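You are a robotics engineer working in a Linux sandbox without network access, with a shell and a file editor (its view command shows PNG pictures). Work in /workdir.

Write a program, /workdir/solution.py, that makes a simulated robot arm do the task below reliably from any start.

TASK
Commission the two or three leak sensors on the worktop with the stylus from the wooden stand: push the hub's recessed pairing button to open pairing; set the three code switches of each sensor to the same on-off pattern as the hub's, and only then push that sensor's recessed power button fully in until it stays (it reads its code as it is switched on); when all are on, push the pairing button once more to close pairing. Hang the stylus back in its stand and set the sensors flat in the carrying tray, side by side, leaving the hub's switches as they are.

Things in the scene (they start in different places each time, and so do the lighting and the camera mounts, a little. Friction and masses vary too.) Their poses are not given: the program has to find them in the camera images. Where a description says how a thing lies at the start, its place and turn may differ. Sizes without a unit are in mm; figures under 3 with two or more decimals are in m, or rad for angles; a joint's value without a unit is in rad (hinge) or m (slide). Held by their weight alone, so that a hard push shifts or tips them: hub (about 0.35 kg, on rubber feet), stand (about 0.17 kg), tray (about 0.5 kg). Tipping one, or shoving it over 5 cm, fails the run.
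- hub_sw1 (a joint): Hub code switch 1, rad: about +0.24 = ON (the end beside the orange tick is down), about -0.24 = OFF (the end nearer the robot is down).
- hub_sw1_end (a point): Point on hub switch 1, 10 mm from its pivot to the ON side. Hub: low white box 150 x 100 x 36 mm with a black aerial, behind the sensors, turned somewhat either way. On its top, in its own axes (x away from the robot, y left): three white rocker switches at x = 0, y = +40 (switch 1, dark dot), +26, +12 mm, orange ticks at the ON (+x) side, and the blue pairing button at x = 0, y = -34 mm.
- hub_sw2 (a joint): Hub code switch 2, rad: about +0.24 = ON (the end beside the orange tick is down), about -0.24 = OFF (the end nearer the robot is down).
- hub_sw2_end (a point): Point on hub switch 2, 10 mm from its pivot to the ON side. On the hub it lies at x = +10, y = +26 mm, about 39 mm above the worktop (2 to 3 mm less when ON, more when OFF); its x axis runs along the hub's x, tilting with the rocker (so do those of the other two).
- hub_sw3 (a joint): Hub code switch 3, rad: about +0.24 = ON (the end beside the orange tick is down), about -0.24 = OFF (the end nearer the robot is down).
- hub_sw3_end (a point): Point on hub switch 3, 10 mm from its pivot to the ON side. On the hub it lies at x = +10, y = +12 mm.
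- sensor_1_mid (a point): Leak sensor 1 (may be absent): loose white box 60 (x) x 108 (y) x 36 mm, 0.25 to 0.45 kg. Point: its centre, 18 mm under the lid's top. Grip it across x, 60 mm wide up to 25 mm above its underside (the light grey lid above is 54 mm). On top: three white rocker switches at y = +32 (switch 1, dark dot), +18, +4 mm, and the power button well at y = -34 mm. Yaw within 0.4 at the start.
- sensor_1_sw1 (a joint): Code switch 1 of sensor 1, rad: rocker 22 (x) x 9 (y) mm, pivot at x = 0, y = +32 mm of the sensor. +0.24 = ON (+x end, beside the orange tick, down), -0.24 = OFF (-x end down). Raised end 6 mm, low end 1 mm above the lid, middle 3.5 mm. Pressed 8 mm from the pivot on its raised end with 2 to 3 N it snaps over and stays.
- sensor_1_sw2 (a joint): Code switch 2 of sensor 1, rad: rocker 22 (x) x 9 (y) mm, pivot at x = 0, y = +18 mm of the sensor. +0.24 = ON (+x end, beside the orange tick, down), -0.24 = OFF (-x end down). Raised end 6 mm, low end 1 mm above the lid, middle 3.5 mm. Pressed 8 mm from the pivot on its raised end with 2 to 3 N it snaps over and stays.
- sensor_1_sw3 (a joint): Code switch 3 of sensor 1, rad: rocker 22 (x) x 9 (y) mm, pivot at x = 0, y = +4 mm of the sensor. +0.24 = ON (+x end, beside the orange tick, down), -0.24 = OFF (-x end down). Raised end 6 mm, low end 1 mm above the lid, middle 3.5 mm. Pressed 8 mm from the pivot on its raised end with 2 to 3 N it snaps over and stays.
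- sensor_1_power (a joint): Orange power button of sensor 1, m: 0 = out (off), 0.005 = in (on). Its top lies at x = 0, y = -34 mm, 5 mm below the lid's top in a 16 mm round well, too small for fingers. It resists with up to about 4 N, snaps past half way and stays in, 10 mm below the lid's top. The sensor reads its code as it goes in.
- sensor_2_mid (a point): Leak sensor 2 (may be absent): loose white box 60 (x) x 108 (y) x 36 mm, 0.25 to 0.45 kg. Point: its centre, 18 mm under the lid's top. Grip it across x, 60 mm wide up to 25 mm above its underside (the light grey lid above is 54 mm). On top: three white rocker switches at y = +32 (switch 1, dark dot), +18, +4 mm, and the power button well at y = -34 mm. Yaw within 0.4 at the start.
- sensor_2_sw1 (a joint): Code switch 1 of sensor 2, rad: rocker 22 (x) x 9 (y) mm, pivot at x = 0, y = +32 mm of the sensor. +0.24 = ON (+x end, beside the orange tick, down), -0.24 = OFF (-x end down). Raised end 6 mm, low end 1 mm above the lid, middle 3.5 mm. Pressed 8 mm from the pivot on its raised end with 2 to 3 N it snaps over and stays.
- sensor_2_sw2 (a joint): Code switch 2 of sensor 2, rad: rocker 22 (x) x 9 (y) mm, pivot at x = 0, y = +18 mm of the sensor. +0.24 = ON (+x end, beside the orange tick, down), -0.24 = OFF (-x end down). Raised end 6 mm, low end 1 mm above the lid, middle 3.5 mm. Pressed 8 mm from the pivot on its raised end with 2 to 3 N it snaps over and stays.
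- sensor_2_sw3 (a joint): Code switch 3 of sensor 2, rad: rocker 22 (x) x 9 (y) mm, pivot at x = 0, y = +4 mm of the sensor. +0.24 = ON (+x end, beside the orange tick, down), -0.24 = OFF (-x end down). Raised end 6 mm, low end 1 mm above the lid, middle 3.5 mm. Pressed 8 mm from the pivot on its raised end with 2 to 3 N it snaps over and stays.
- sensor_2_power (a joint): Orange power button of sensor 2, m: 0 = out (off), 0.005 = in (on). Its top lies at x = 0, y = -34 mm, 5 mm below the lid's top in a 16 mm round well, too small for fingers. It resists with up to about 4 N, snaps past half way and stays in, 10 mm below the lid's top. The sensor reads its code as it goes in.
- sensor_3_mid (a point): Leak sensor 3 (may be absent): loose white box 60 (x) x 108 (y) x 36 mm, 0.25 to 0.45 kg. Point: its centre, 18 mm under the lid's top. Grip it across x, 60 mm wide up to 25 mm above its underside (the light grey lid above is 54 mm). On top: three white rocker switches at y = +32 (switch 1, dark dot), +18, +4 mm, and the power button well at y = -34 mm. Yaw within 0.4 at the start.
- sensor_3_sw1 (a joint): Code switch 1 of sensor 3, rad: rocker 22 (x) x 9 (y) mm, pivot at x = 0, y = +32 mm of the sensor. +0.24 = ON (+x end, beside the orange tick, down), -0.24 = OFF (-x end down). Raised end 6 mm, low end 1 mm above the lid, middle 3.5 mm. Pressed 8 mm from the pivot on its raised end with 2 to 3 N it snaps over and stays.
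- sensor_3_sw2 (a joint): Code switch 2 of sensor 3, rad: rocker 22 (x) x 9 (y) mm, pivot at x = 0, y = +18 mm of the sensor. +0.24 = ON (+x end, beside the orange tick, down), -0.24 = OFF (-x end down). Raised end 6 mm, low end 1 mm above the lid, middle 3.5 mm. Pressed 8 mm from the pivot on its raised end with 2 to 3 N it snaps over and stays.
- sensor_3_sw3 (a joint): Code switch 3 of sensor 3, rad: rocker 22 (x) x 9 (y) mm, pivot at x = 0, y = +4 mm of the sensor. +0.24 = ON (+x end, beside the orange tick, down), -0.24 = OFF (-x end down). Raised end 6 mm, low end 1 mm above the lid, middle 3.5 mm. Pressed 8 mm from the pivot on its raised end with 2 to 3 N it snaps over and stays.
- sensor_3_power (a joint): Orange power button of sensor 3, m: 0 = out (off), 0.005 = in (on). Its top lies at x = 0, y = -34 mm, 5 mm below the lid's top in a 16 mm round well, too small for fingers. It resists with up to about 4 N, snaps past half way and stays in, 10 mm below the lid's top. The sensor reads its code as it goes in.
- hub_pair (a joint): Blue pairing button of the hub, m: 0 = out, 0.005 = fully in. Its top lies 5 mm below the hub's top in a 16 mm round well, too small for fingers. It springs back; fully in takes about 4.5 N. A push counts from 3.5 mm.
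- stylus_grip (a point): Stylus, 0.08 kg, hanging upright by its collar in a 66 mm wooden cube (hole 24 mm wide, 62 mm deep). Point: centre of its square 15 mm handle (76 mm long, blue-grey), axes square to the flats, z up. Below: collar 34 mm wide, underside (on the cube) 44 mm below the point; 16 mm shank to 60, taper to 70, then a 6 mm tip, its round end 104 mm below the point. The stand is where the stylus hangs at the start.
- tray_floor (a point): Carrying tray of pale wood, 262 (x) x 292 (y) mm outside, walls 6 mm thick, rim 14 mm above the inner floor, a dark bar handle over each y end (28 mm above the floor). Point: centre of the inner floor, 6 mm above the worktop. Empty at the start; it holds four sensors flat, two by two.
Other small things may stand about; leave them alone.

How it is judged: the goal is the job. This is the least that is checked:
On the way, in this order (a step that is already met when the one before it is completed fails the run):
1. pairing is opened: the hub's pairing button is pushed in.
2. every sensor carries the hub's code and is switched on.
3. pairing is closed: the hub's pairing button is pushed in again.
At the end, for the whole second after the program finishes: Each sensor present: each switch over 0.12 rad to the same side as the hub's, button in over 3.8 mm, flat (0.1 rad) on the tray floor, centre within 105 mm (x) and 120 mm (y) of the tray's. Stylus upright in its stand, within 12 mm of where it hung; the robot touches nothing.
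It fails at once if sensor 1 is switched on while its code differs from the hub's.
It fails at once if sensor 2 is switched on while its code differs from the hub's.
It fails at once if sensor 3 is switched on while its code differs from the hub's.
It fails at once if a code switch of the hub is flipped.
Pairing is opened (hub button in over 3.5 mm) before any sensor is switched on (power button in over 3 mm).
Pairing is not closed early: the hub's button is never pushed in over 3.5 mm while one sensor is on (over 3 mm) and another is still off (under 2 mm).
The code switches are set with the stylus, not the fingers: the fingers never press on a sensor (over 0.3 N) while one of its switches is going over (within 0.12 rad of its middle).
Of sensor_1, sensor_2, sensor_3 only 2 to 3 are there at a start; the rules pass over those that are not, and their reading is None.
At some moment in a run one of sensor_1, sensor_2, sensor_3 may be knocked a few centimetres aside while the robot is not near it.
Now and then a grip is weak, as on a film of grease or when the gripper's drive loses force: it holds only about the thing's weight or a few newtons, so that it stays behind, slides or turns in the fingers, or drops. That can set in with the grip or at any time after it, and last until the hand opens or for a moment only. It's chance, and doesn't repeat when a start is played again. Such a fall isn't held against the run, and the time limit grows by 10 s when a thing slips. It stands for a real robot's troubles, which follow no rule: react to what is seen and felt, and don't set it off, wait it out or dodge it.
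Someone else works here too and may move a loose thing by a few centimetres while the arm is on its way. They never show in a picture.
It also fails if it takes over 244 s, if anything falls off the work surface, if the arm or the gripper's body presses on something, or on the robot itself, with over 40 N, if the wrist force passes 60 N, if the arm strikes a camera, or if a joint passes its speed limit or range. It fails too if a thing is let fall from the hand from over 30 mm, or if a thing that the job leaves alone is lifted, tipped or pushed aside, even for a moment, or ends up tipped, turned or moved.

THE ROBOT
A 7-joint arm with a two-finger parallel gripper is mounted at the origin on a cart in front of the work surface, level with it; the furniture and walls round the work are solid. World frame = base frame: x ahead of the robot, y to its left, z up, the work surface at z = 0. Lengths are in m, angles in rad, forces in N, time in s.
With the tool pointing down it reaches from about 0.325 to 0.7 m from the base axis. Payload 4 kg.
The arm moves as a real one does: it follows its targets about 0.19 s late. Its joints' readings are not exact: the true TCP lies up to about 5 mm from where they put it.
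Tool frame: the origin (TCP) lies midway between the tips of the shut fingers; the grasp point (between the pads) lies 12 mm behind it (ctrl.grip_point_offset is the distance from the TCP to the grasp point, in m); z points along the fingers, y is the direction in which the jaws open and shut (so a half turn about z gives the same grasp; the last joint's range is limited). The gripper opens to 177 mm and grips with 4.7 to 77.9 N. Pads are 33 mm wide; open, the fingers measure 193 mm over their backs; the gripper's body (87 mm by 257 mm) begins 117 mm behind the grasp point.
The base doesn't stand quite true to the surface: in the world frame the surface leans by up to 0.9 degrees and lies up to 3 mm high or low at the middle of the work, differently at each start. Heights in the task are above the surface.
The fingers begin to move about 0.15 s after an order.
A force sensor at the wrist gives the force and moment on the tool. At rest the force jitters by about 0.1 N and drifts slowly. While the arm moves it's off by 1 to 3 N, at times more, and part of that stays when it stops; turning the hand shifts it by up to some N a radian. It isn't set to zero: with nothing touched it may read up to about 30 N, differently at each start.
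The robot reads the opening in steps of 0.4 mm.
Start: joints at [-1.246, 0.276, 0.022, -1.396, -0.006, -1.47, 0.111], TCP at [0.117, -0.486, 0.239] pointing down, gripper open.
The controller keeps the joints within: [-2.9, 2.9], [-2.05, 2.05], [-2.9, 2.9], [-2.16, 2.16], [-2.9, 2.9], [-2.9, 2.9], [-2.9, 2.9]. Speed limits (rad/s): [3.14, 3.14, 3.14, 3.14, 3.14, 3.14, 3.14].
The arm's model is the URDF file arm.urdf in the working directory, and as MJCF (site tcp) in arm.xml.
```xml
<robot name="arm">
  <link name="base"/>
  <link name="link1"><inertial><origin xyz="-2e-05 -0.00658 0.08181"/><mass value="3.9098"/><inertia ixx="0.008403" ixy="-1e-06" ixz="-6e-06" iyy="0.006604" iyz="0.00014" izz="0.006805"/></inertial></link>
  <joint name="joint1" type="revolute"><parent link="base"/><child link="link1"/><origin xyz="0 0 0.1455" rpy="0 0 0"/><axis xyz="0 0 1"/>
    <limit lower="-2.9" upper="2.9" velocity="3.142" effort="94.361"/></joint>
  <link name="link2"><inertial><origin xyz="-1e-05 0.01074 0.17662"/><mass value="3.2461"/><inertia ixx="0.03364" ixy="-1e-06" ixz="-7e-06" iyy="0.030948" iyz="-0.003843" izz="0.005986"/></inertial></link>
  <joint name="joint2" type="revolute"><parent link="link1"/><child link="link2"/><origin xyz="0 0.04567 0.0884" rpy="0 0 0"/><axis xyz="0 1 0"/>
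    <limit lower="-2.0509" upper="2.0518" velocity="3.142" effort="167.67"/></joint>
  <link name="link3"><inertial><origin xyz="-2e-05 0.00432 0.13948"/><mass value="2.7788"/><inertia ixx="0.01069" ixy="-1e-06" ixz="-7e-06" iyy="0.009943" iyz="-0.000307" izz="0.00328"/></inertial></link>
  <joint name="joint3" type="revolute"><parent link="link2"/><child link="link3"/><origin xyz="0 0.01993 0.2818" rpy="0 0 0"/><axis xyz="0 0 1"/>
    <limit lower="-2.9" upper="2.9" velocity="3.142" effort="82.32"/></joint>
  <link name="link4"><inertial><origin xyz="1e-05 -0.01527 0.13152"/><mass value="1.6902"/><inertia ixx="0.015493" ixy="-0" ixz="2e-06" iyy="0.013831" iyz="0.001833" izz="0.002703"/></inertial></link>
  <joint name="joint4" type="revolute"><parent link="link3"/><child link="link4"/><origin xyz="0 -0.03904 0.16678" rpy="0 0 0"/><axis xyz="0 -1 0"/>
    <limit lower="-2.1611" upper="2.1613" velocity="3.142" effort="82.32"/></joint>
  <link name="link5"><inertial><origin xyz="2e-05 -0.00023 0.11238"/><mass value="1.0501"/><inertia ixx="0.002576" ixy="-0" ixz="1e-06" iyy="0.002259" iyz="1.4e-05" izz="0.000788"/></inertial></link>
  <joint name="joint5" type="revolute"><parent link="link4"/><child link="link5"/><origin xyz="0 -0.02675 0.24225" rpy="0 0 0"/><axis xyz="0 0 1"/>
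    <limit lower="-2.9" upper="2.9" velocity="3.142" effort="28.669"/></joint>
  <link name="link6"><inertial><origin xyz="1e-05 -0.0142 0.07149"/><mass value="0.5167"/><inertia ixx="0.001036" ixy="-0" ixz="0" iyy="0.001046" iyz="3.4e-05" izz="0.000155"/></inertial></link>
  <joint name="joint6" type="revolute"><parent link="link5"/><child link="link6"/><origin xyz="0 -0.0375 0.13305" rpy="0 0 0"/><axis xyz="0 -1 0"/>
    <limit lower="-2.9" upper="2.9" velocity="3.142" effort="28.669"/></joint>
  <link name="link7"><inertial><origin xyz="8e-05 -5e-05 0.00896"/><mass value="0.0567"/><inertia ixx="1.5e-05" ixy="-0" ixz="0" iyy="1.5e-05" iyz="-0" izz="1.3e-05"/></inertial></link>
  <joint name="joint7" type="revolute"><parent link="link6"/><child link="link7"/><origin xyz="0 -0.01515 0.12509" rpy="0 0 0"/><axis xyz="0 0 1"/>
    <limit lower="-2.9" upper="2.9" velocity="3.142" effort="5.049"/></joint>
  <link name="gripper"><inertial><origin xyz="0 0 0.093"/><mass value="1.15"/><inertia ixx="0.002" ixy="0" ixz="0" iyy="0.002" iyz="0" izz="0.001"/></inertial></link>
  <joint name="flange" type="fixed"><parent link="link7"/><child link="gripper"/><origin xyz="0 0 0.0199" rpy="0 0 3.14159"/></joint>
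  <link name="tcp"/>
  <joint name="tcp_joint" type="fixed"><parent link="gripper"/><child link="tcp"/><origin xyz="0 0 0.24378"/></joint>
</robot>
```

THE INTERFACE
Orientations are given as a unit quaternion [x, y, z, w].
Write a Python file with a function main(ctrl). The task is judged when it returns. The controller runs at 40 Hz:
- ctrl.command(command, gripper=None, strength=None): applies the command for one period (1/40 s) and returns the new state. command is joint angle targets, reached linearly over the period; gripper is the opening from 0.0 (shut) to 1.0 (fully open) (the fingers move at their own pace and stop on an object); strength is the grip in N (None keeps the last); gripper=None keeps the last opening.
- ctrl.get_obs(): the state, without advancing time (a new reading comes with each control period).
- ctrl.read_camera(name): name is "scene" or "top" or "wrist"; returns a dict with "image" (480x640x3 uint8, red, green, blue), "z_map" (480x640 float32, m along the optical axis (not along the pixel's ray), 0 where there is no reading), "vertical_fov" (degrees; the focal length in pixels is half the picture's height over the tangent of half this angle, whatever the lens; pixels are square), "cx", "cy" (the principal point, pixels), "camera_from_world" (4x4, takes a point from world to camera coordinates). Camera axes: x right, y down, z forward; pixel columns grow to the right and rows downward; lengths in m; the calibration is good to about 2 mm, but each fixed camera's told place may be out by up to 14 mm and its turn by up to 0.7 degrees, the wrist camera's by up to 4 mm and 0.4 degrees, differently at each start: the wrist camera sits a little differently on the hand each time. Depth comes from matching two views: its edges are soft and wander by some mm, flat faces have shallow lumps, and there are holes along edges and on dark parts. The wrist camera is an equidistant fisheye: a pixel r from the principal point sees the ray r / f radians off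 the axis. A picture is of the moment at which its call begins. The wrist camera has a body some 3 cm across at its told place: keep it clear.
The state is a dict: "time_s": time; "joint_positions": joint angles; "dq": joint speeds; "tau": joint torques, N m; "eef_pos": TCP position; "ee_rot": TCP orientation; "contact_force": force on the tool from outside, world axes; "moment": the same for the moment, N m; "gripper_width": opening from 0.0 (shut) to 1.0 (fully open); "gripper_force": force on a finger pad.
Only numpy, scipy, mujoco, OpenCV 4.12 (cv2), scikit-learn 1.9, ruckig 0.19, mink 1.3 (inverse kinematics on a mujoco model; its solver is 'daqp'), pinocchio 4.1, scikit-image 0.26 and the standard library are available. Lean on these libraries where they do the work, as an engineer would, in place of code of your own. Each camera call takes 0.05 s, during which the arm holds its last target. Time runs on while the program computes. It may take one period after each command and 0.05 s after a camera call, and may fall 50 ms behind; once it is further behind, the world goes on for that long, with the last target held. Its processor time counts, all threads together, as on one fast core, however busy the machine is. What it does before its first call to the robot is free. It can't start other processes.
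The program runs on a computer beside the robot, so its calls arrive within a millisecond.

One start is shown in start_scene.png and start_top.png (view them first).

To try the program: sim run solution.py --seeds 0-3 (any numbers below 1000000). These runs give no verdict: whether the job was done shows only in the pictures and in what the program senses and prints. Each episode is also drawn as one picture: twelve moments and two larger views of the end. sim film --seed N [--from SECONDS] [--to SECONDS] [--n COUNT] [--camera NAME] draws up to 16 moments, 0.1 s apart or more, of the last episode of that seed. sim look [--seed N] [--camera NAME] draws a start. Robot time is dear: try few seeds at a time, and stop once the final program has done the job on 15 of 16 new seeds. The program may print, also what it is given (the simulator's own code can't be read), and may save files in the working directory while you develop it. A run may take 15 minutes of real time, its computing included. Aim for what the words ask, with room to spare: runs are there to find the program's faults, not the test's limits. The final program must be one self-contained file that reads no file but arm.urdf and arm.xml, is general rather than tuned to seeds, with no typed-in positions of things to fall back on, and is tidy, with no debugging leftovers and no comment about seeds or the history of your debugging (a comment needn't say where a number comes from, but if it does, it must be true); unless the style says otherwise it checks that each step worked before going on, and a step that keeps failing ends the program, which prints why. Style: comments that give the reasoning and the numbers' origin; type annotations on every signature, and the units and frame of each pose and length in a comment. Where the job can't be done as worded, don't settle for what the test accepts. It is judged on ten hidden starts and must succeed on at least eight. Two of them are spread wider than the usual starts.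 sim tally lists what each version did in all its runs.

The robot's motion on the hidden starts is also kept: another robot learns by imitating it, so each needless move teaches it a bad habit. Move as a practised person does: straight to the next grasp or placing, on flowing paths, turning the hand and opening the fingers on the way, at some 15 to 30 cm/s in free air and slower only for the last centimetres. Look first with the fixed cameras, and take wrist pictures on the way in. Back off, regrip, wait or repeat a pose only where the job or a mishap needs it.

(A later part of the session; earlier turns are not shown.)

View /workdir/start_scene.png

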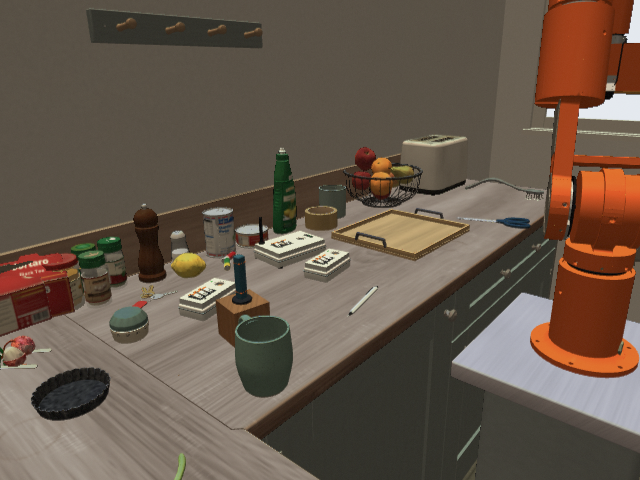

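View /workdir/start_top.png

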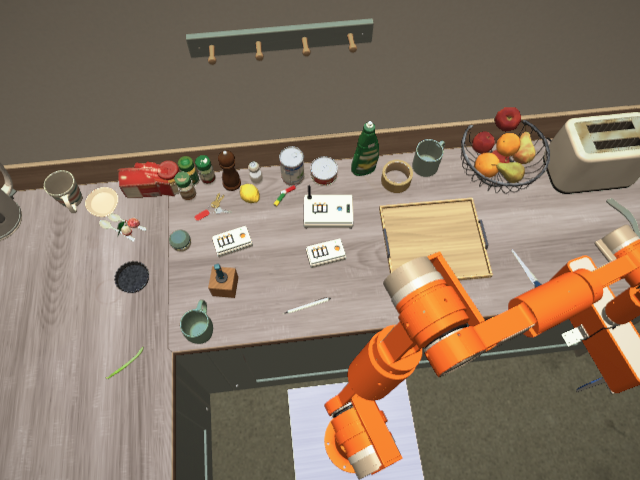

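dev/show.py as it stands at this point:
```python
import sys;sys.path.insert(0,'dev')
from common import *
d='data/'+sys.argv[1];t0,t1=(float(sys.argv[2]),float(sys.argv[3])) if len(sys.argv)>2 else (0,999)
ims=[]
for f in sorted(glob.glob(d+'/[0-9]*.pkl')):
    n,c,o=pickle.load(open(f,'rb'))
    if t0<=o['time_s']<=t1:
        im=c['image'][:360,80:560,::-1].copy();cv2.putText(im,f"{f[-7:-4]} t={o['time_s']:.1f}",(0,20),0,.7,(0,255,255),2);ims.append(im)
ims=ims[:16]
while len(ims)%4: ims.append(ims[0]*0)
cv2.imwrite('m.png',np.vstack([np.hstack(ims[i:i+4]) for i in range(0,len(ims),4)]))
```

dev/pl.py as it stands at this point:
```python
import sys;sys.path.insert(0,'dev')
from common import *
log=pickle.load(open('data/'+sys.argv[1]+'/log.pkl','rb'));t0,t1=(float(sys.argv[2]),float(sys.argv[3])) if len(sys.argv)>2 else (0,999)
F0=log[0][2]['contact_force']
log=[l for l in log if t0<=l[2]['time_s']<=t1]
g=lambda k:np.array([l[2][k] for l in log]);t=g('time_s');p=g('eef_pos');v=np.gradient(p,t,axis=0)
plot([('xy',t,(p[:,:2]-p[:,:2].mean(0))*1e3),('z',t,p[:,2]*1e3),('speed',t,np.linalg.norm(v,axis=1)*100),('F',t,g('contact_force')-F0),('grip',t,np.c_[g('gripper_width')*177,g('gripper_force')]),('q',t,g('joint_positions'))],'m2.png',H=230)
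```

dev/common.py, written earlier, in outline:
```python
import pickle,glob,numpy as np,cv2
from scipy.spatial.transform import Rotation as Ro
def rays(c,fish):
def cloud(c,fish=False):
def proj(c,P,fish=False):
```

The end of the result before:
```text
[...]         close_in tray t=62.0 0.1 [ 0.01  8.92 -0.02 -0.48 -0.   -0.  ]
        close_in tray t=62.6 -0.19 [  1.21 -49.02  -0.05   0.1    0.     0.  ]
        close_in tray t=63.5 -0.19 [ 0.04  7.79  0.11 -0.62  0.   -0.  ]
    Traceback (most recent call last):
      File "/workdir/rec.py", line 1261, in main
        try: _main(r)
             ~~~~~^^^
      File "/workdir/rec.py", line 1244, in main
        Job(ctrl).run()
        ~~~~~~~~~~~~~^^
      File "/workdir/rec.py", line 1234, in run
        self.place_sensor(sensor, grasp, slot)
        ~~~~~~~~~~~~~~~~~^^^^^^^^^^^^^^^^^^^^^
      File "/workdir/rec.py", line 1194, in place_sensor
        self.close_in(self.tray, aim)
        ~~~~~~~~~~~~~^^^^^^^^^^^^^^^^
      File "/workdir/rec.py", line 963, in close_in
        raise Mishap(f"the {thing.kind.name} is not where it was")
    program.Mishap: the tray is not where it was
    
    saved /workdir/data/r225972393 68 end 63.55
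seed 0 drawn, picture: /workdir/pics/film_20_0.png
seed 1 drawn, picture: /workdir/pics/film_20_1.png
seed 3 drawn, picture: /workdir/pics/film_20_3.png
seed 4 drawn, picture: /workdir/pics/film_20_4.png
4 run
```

```bash
cd /workdir; python dev/show.py r225951015 44 55; cp m.png m2.png; python dev/show.py r225945591 33 55; cp m.png m3.png; python dev/show.py r225972393 59 64; sim film --seed 0 --from 52 --to 54.2 --n 8 --camera scene
```

View /workdir/m2.png

View /workdir/m3.png

View /workdir/m.png

```text
picture: /workdir/pics/part_0_0.png
```

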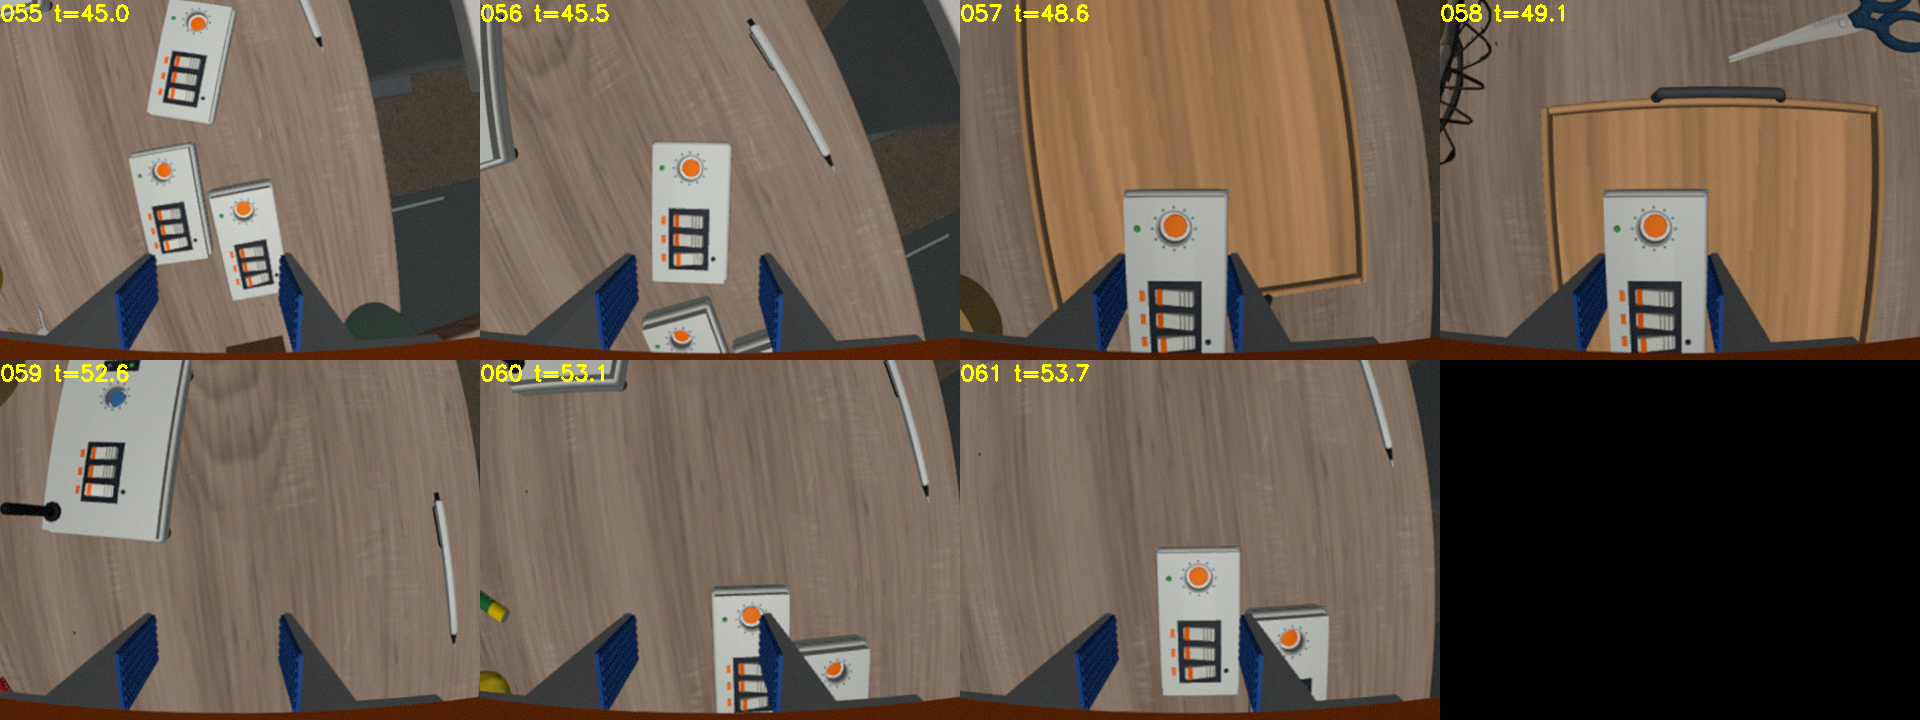

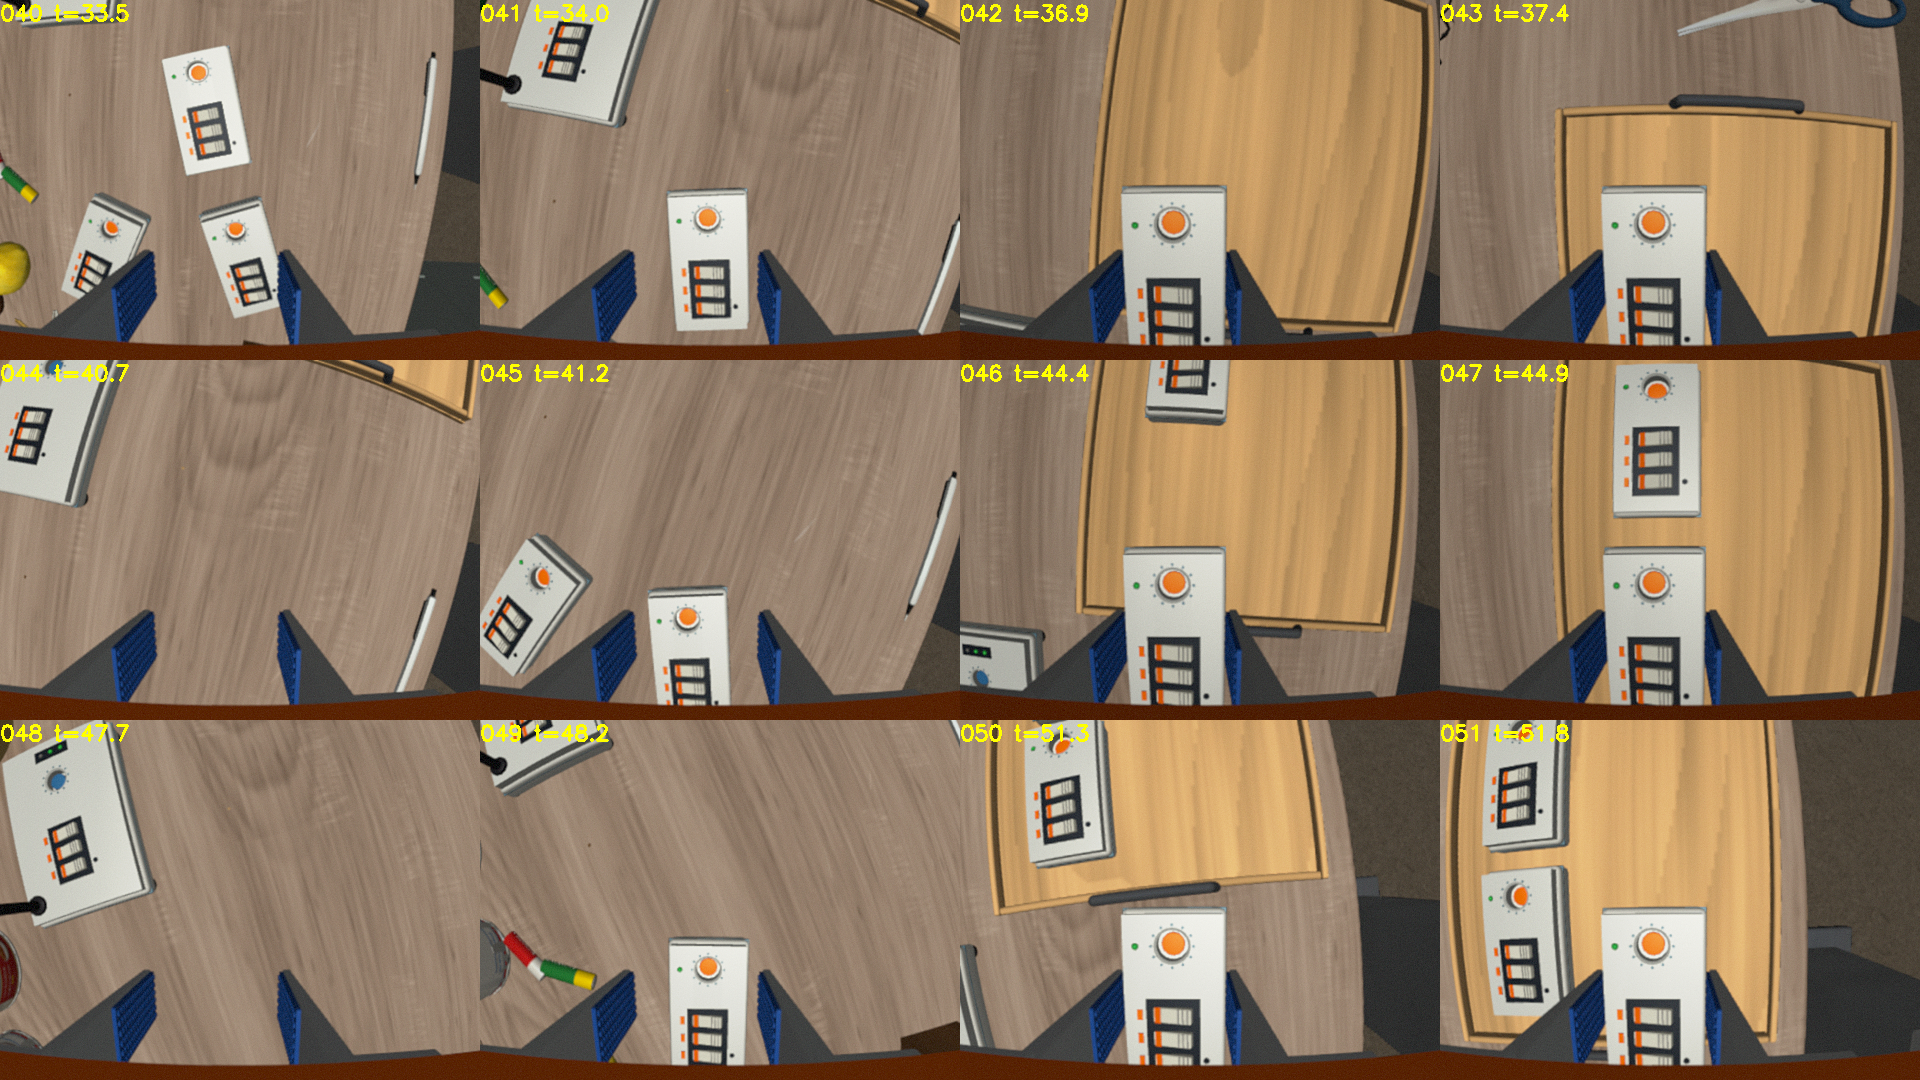

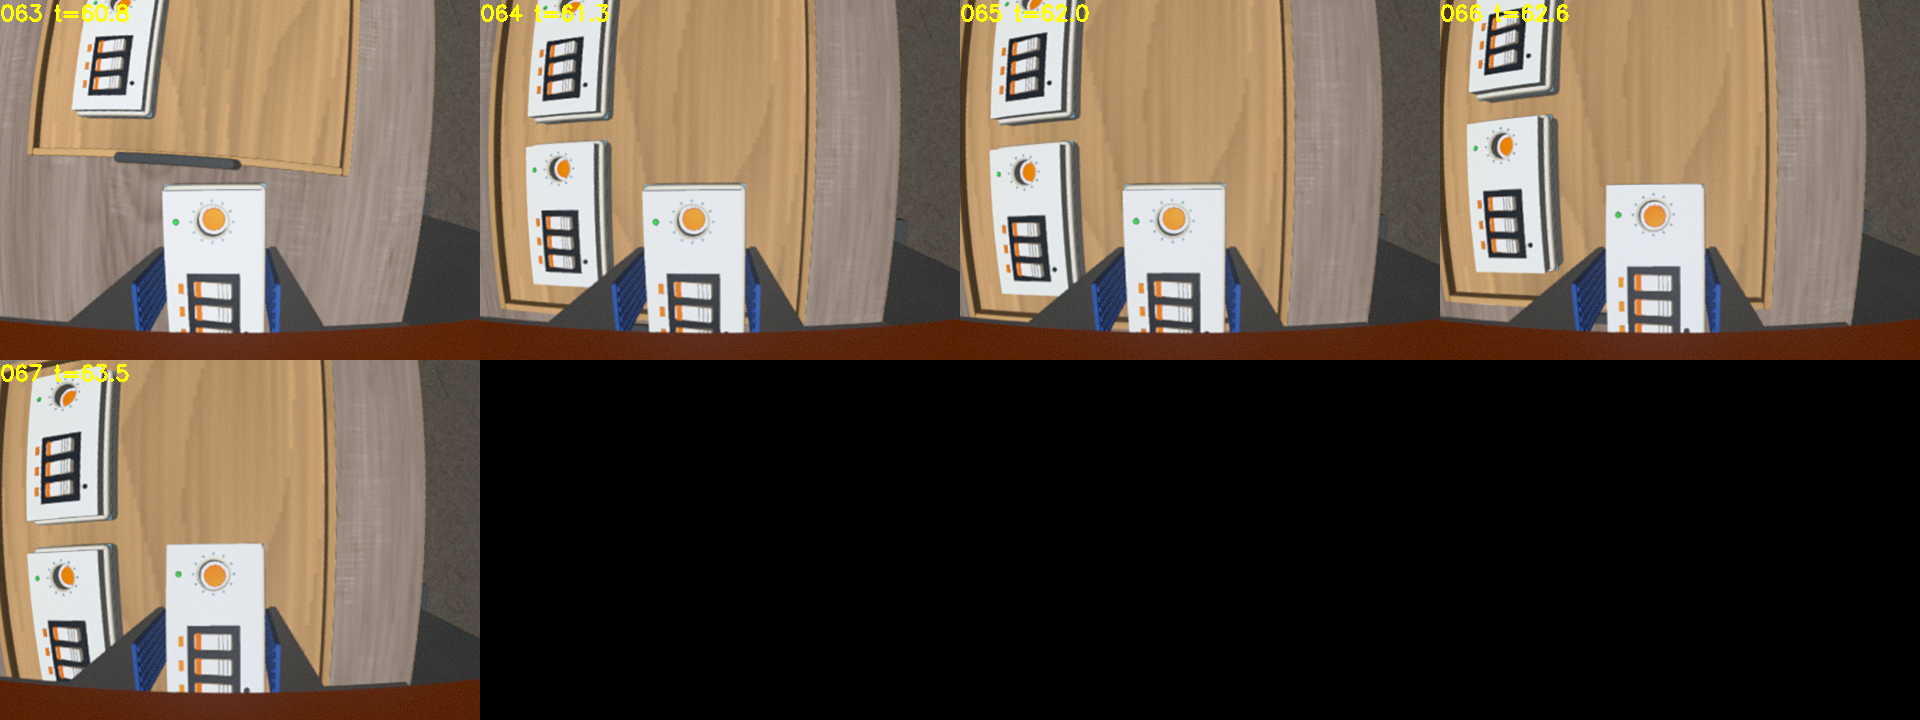

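```bash
cd /workdir; python dev/pl.py r225945591 36 48;  sim film --seed 3 --from 44.6 --to 46 --n 8 --camera scene
```

View /workdir/m2.png

```text
picture: /workdir/pics/part_1_3.png
```

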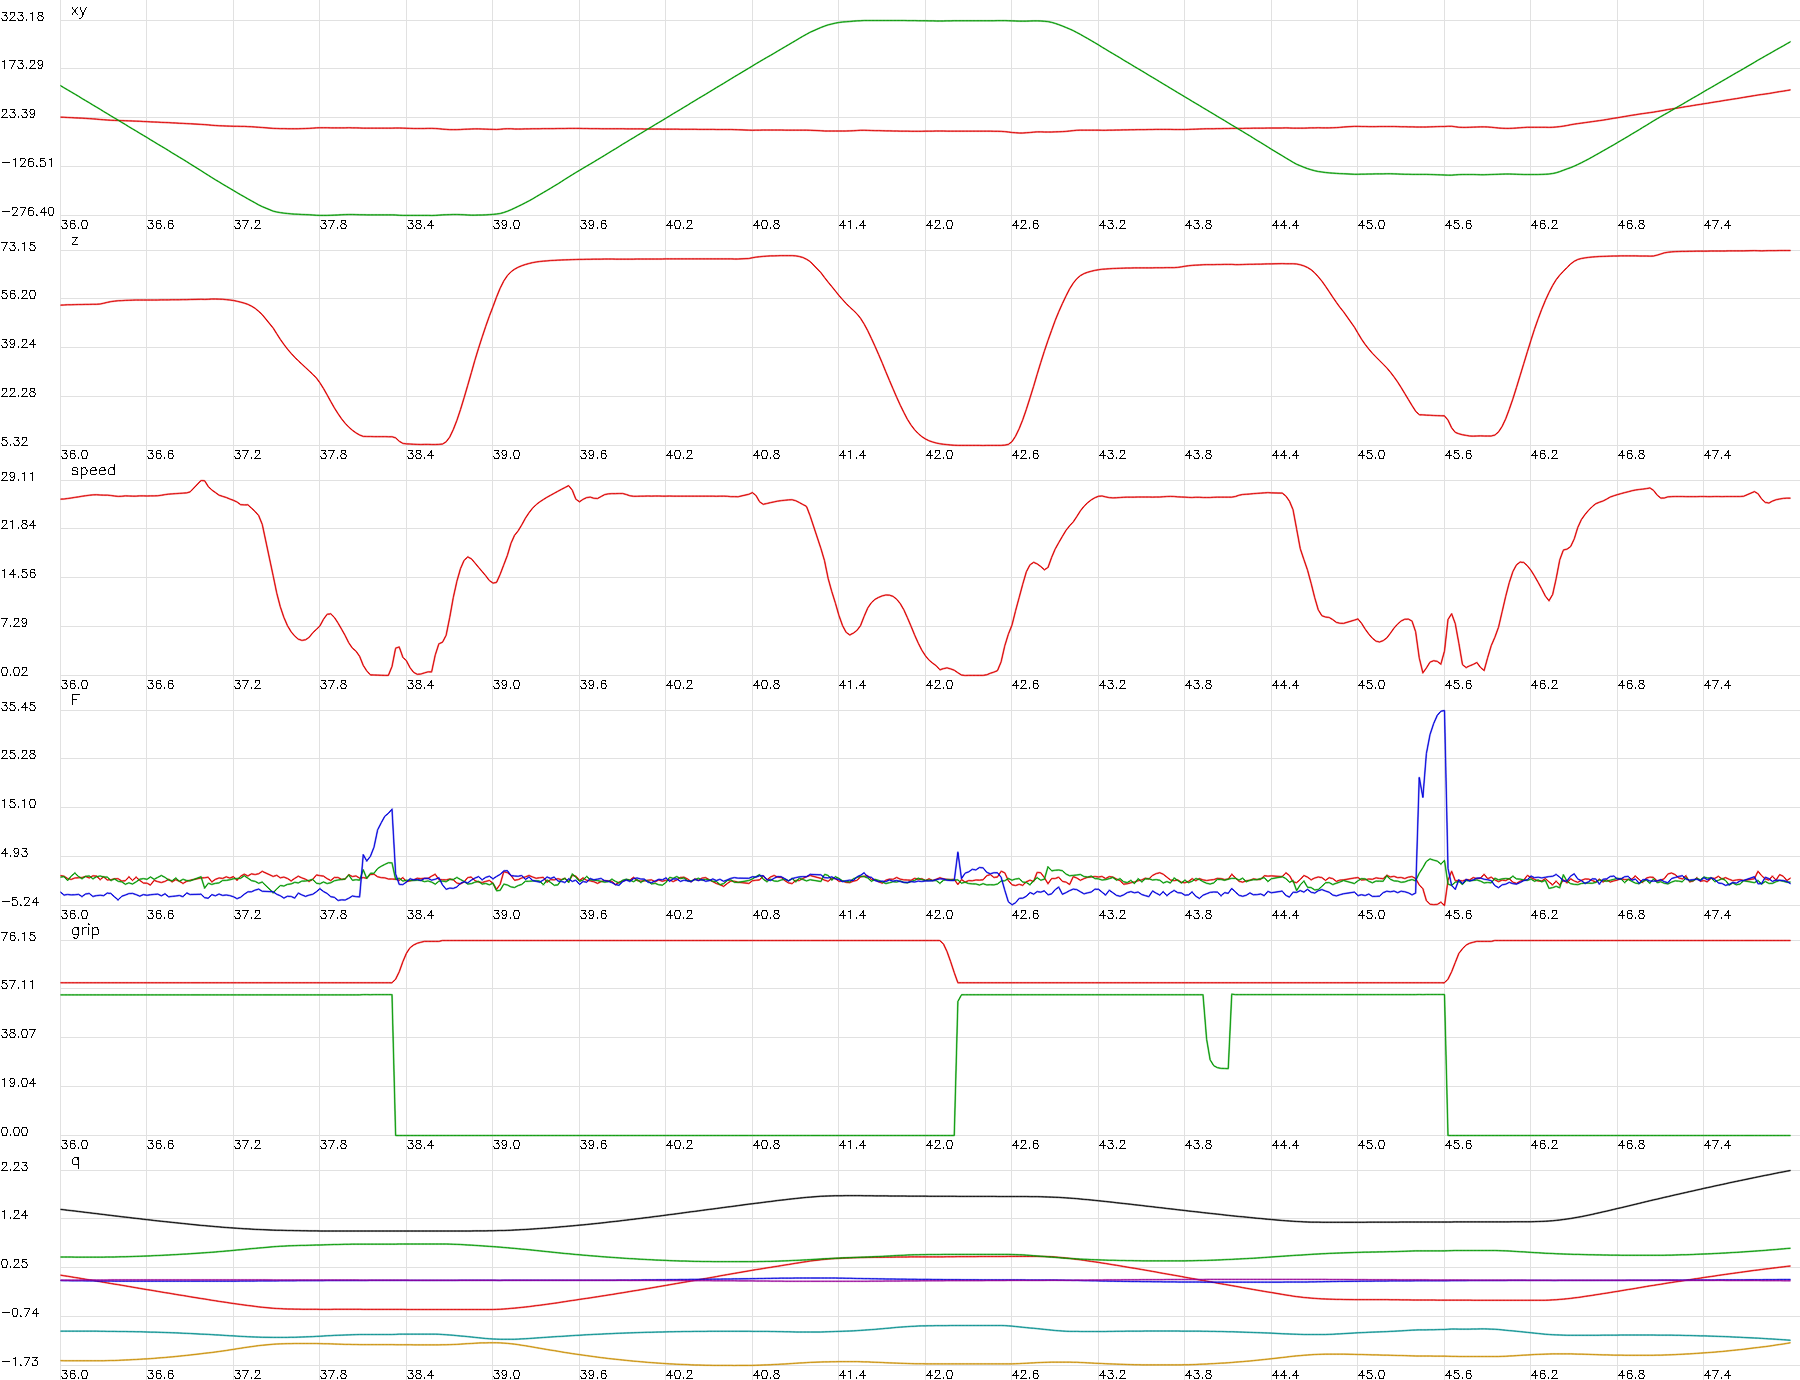

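```bash
cd /workdir; cat > dev/rp.py <<'E'
import sys;sys.path.insert(0,'dev')
from common import glob,pickle,Ro
from S import *
import S
np.set_printoptions(precision=2,suppress=True,linewidth=170)
def tool(o): return make_frame(Ro.from_quat(o['ee_rot']).as_matrix(),o['eef_pos'])
def load(run):
    P=[pickle.load(open(f,'rb')) for f in sorted(glob.glob(f'data/{run}/[0-9]*.pkl'))]
    _,c,o=P[0];mount=np.linalg.inv(tool(o))@np.linalg.inv(c['camera_from_world'])
    err=mount_error(View(c,tool(o)@mount,tool(o)));true=mount.copy();true[:3,3]+=err
    V=[]
    for n,c,o in P:
        if n=='top': V.append((o['time_s'],level_top_view(c)));continue
        T=np.linalg.inv(c['camera_from_world'])@np.linalg.inv(mount);V.append((o['time_s'],View(c,T@true,T)))
    return V
E
cat > dev/t4.py <<'E'
import sys;sys.path.insert(0,'dev')
from rp import *
V=load('r225945591');v=V[1][1];th=[]
for kind in (HUB,SENSOR,SENSOR,SENSOR): th.append(search_worktop(v,kind,np.arange(-.8,.81,.16),th))
om=S.match;rec=[]
def m(*a,**k): r=om(*a,**k);rec.append(r);return r
S.match=m
ims=[]
for t,v in V[2:]:
    if t>26: break
    for i,x in enumerate(th):
        rec.clear();ok=sight(v,x,[u for u in th if u is not x])
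        if t>19.5 and ok and np.linalg.norm(x.place[:2]-v.tool[:2,3])<.07:
            print(f'{t:.2f}',i,x.place*1e3,round(x.yaw,3),'coarse',rec[0].frame[:2,3]*1e3,f'{rec[0].agreement:.2f} {rec[0].in_sight:.2f}',read_rockers(v,x)*1e3,'tcp',into(x.frame,v.tool[:3,3])*1e3)
            c,h=v.flatten(x.frame,np.array([45,80]),.00075);cue=marks_cue(x.kind)(c,h)
            ims.append(np.vstack([np.uint8(c[...,::-1].clip(0,255)),cv2.cvtColor(np.uint8(cue*127+127),cv2.COLOR_GRAY2BGR)]))
ims=ims[:10]
cv2.imwrite('m.png',cv2.resize(np.vstack([np.hstack(ims[:5]),np.hstack(ims[5:10])]),None,fx=2.3,fy=2.3))
for r in ('r225945591','r225951015','r225913870','r225972393'):
    H=[(h,find_tip(v,h)) for t,v in load(r)[2:] if 6<t<27 and (h:=find_hold(v))]
    a=np.array([h.tip for h,_ in H]);b=np.array([p-h.tip for h,p in H if p is not None])
    print(r,len(a),a.mean(0)*1e3,a.std(0)*1e3,np.degrees(np.mean([h.lean for h,_ in H])),'silh',len(b),b.mean(0)*1e3,b.std(0)*1e3)
E
python dev/t4.py
```

View /workdir/m.png

```text
19.98 2 [489.79 198.19  34.56] 0.356 coarse [488.85 197.89] 0.87 0.82 [2.27 1.56 0.  ] tcp [  1.28 -37.72 102.91]
20.48 3 [558.24   9.84  34.63] 0.15 coarse [558.26   9.9 ] 0.92 1.00 [-2.63 -2.83  2.56] tcp [  2.33  55.32 109.2 ]
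21.38 3 [557.48   9.5   34.45] 0.158 coarse [557.24   9.49] 0.89 0.94 [ 0.   -2.64  2.75] tcp [ 9.2  32.73 82.71]
21.98 3 [555.05   9.55  34.4 ] 0.21 coarse [554.39   8.91] 0.85 0.97 [ 3.62 -2.81  2.68] tcp [ 12.21  30.43 101.39]
22.05 3 [555.19   9.42  34.52] 0.217 coarse [554.65   9.28] 0.93 0.95 [ 2.03 -2.61  2.19] tcp [ 12.8   23.85 103.54]
22.35 3 [554.99   9.33  34.51] 0.217 coarse [554.69   9.11] 0.93 0.93 [ 2.06 -2.96  2.36] tcp [11.93 17.77 96.31]
23.25 3 [554.83   9.29  34.43] 0.219 coarse [554.29   8.97] 0.91 0.89 [3.19 0.   2.94] tcp [ 8.48 18.36 82.82]
23.85 3 [551.49   9.15  34.43] 0.257 coarse [551.     8.52] 0.90 0.92 [1.51 2.35 2.69] tcp [ 10.46  11.25 101.72]
24.05 3 [551.44   8.94  34.48] 0.262 coarse [550.95   8.72] 0.92 0.87 [2.13 2.75 2.23] tcp [  7.11 -13.38 108.23]
25.23 3 [550.59   8.66  34.17] 0.262 coarse [550.9    8.51] 0.84 0.70 [0. 0. 0.] tcp [  1.13 -33.85  71.32]
25.98 3 [551.45   8.83  34.34] 0.259 coarse [550.45   8.54] 0.86 0.85 [2.73 2.82 2.42] tcp [  8.39 -46.32 110.25]
r225945591 30 [27.39  0.   74.05] [0.33 0.   0.12] 19.315136463945148 silh 7 [-0.42 -1.23 -0.12] [0.35 0.11 0.04]
r225951015 30 [27.27  0.   74.34] [0.45 0.   0.13] 19.38190093698135 silh 4 [-1.06 -1.11 -0.2 ] [0.47 0.05 0.06]
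r225913870 29 [29.25  0.   73.5 ] [0.33 0.   0.12] 20.042689160355362 silh 4 [-0.99 -0.06 -0.13] [0.75 0.09 0.09]
r225972393 30 [27.14  0.   74.26] [0.34 0.   0.13] 19.4035081265842 silh 4 [-0.08 -0.39 -0.03] [0.4  0.24 0.06]
```

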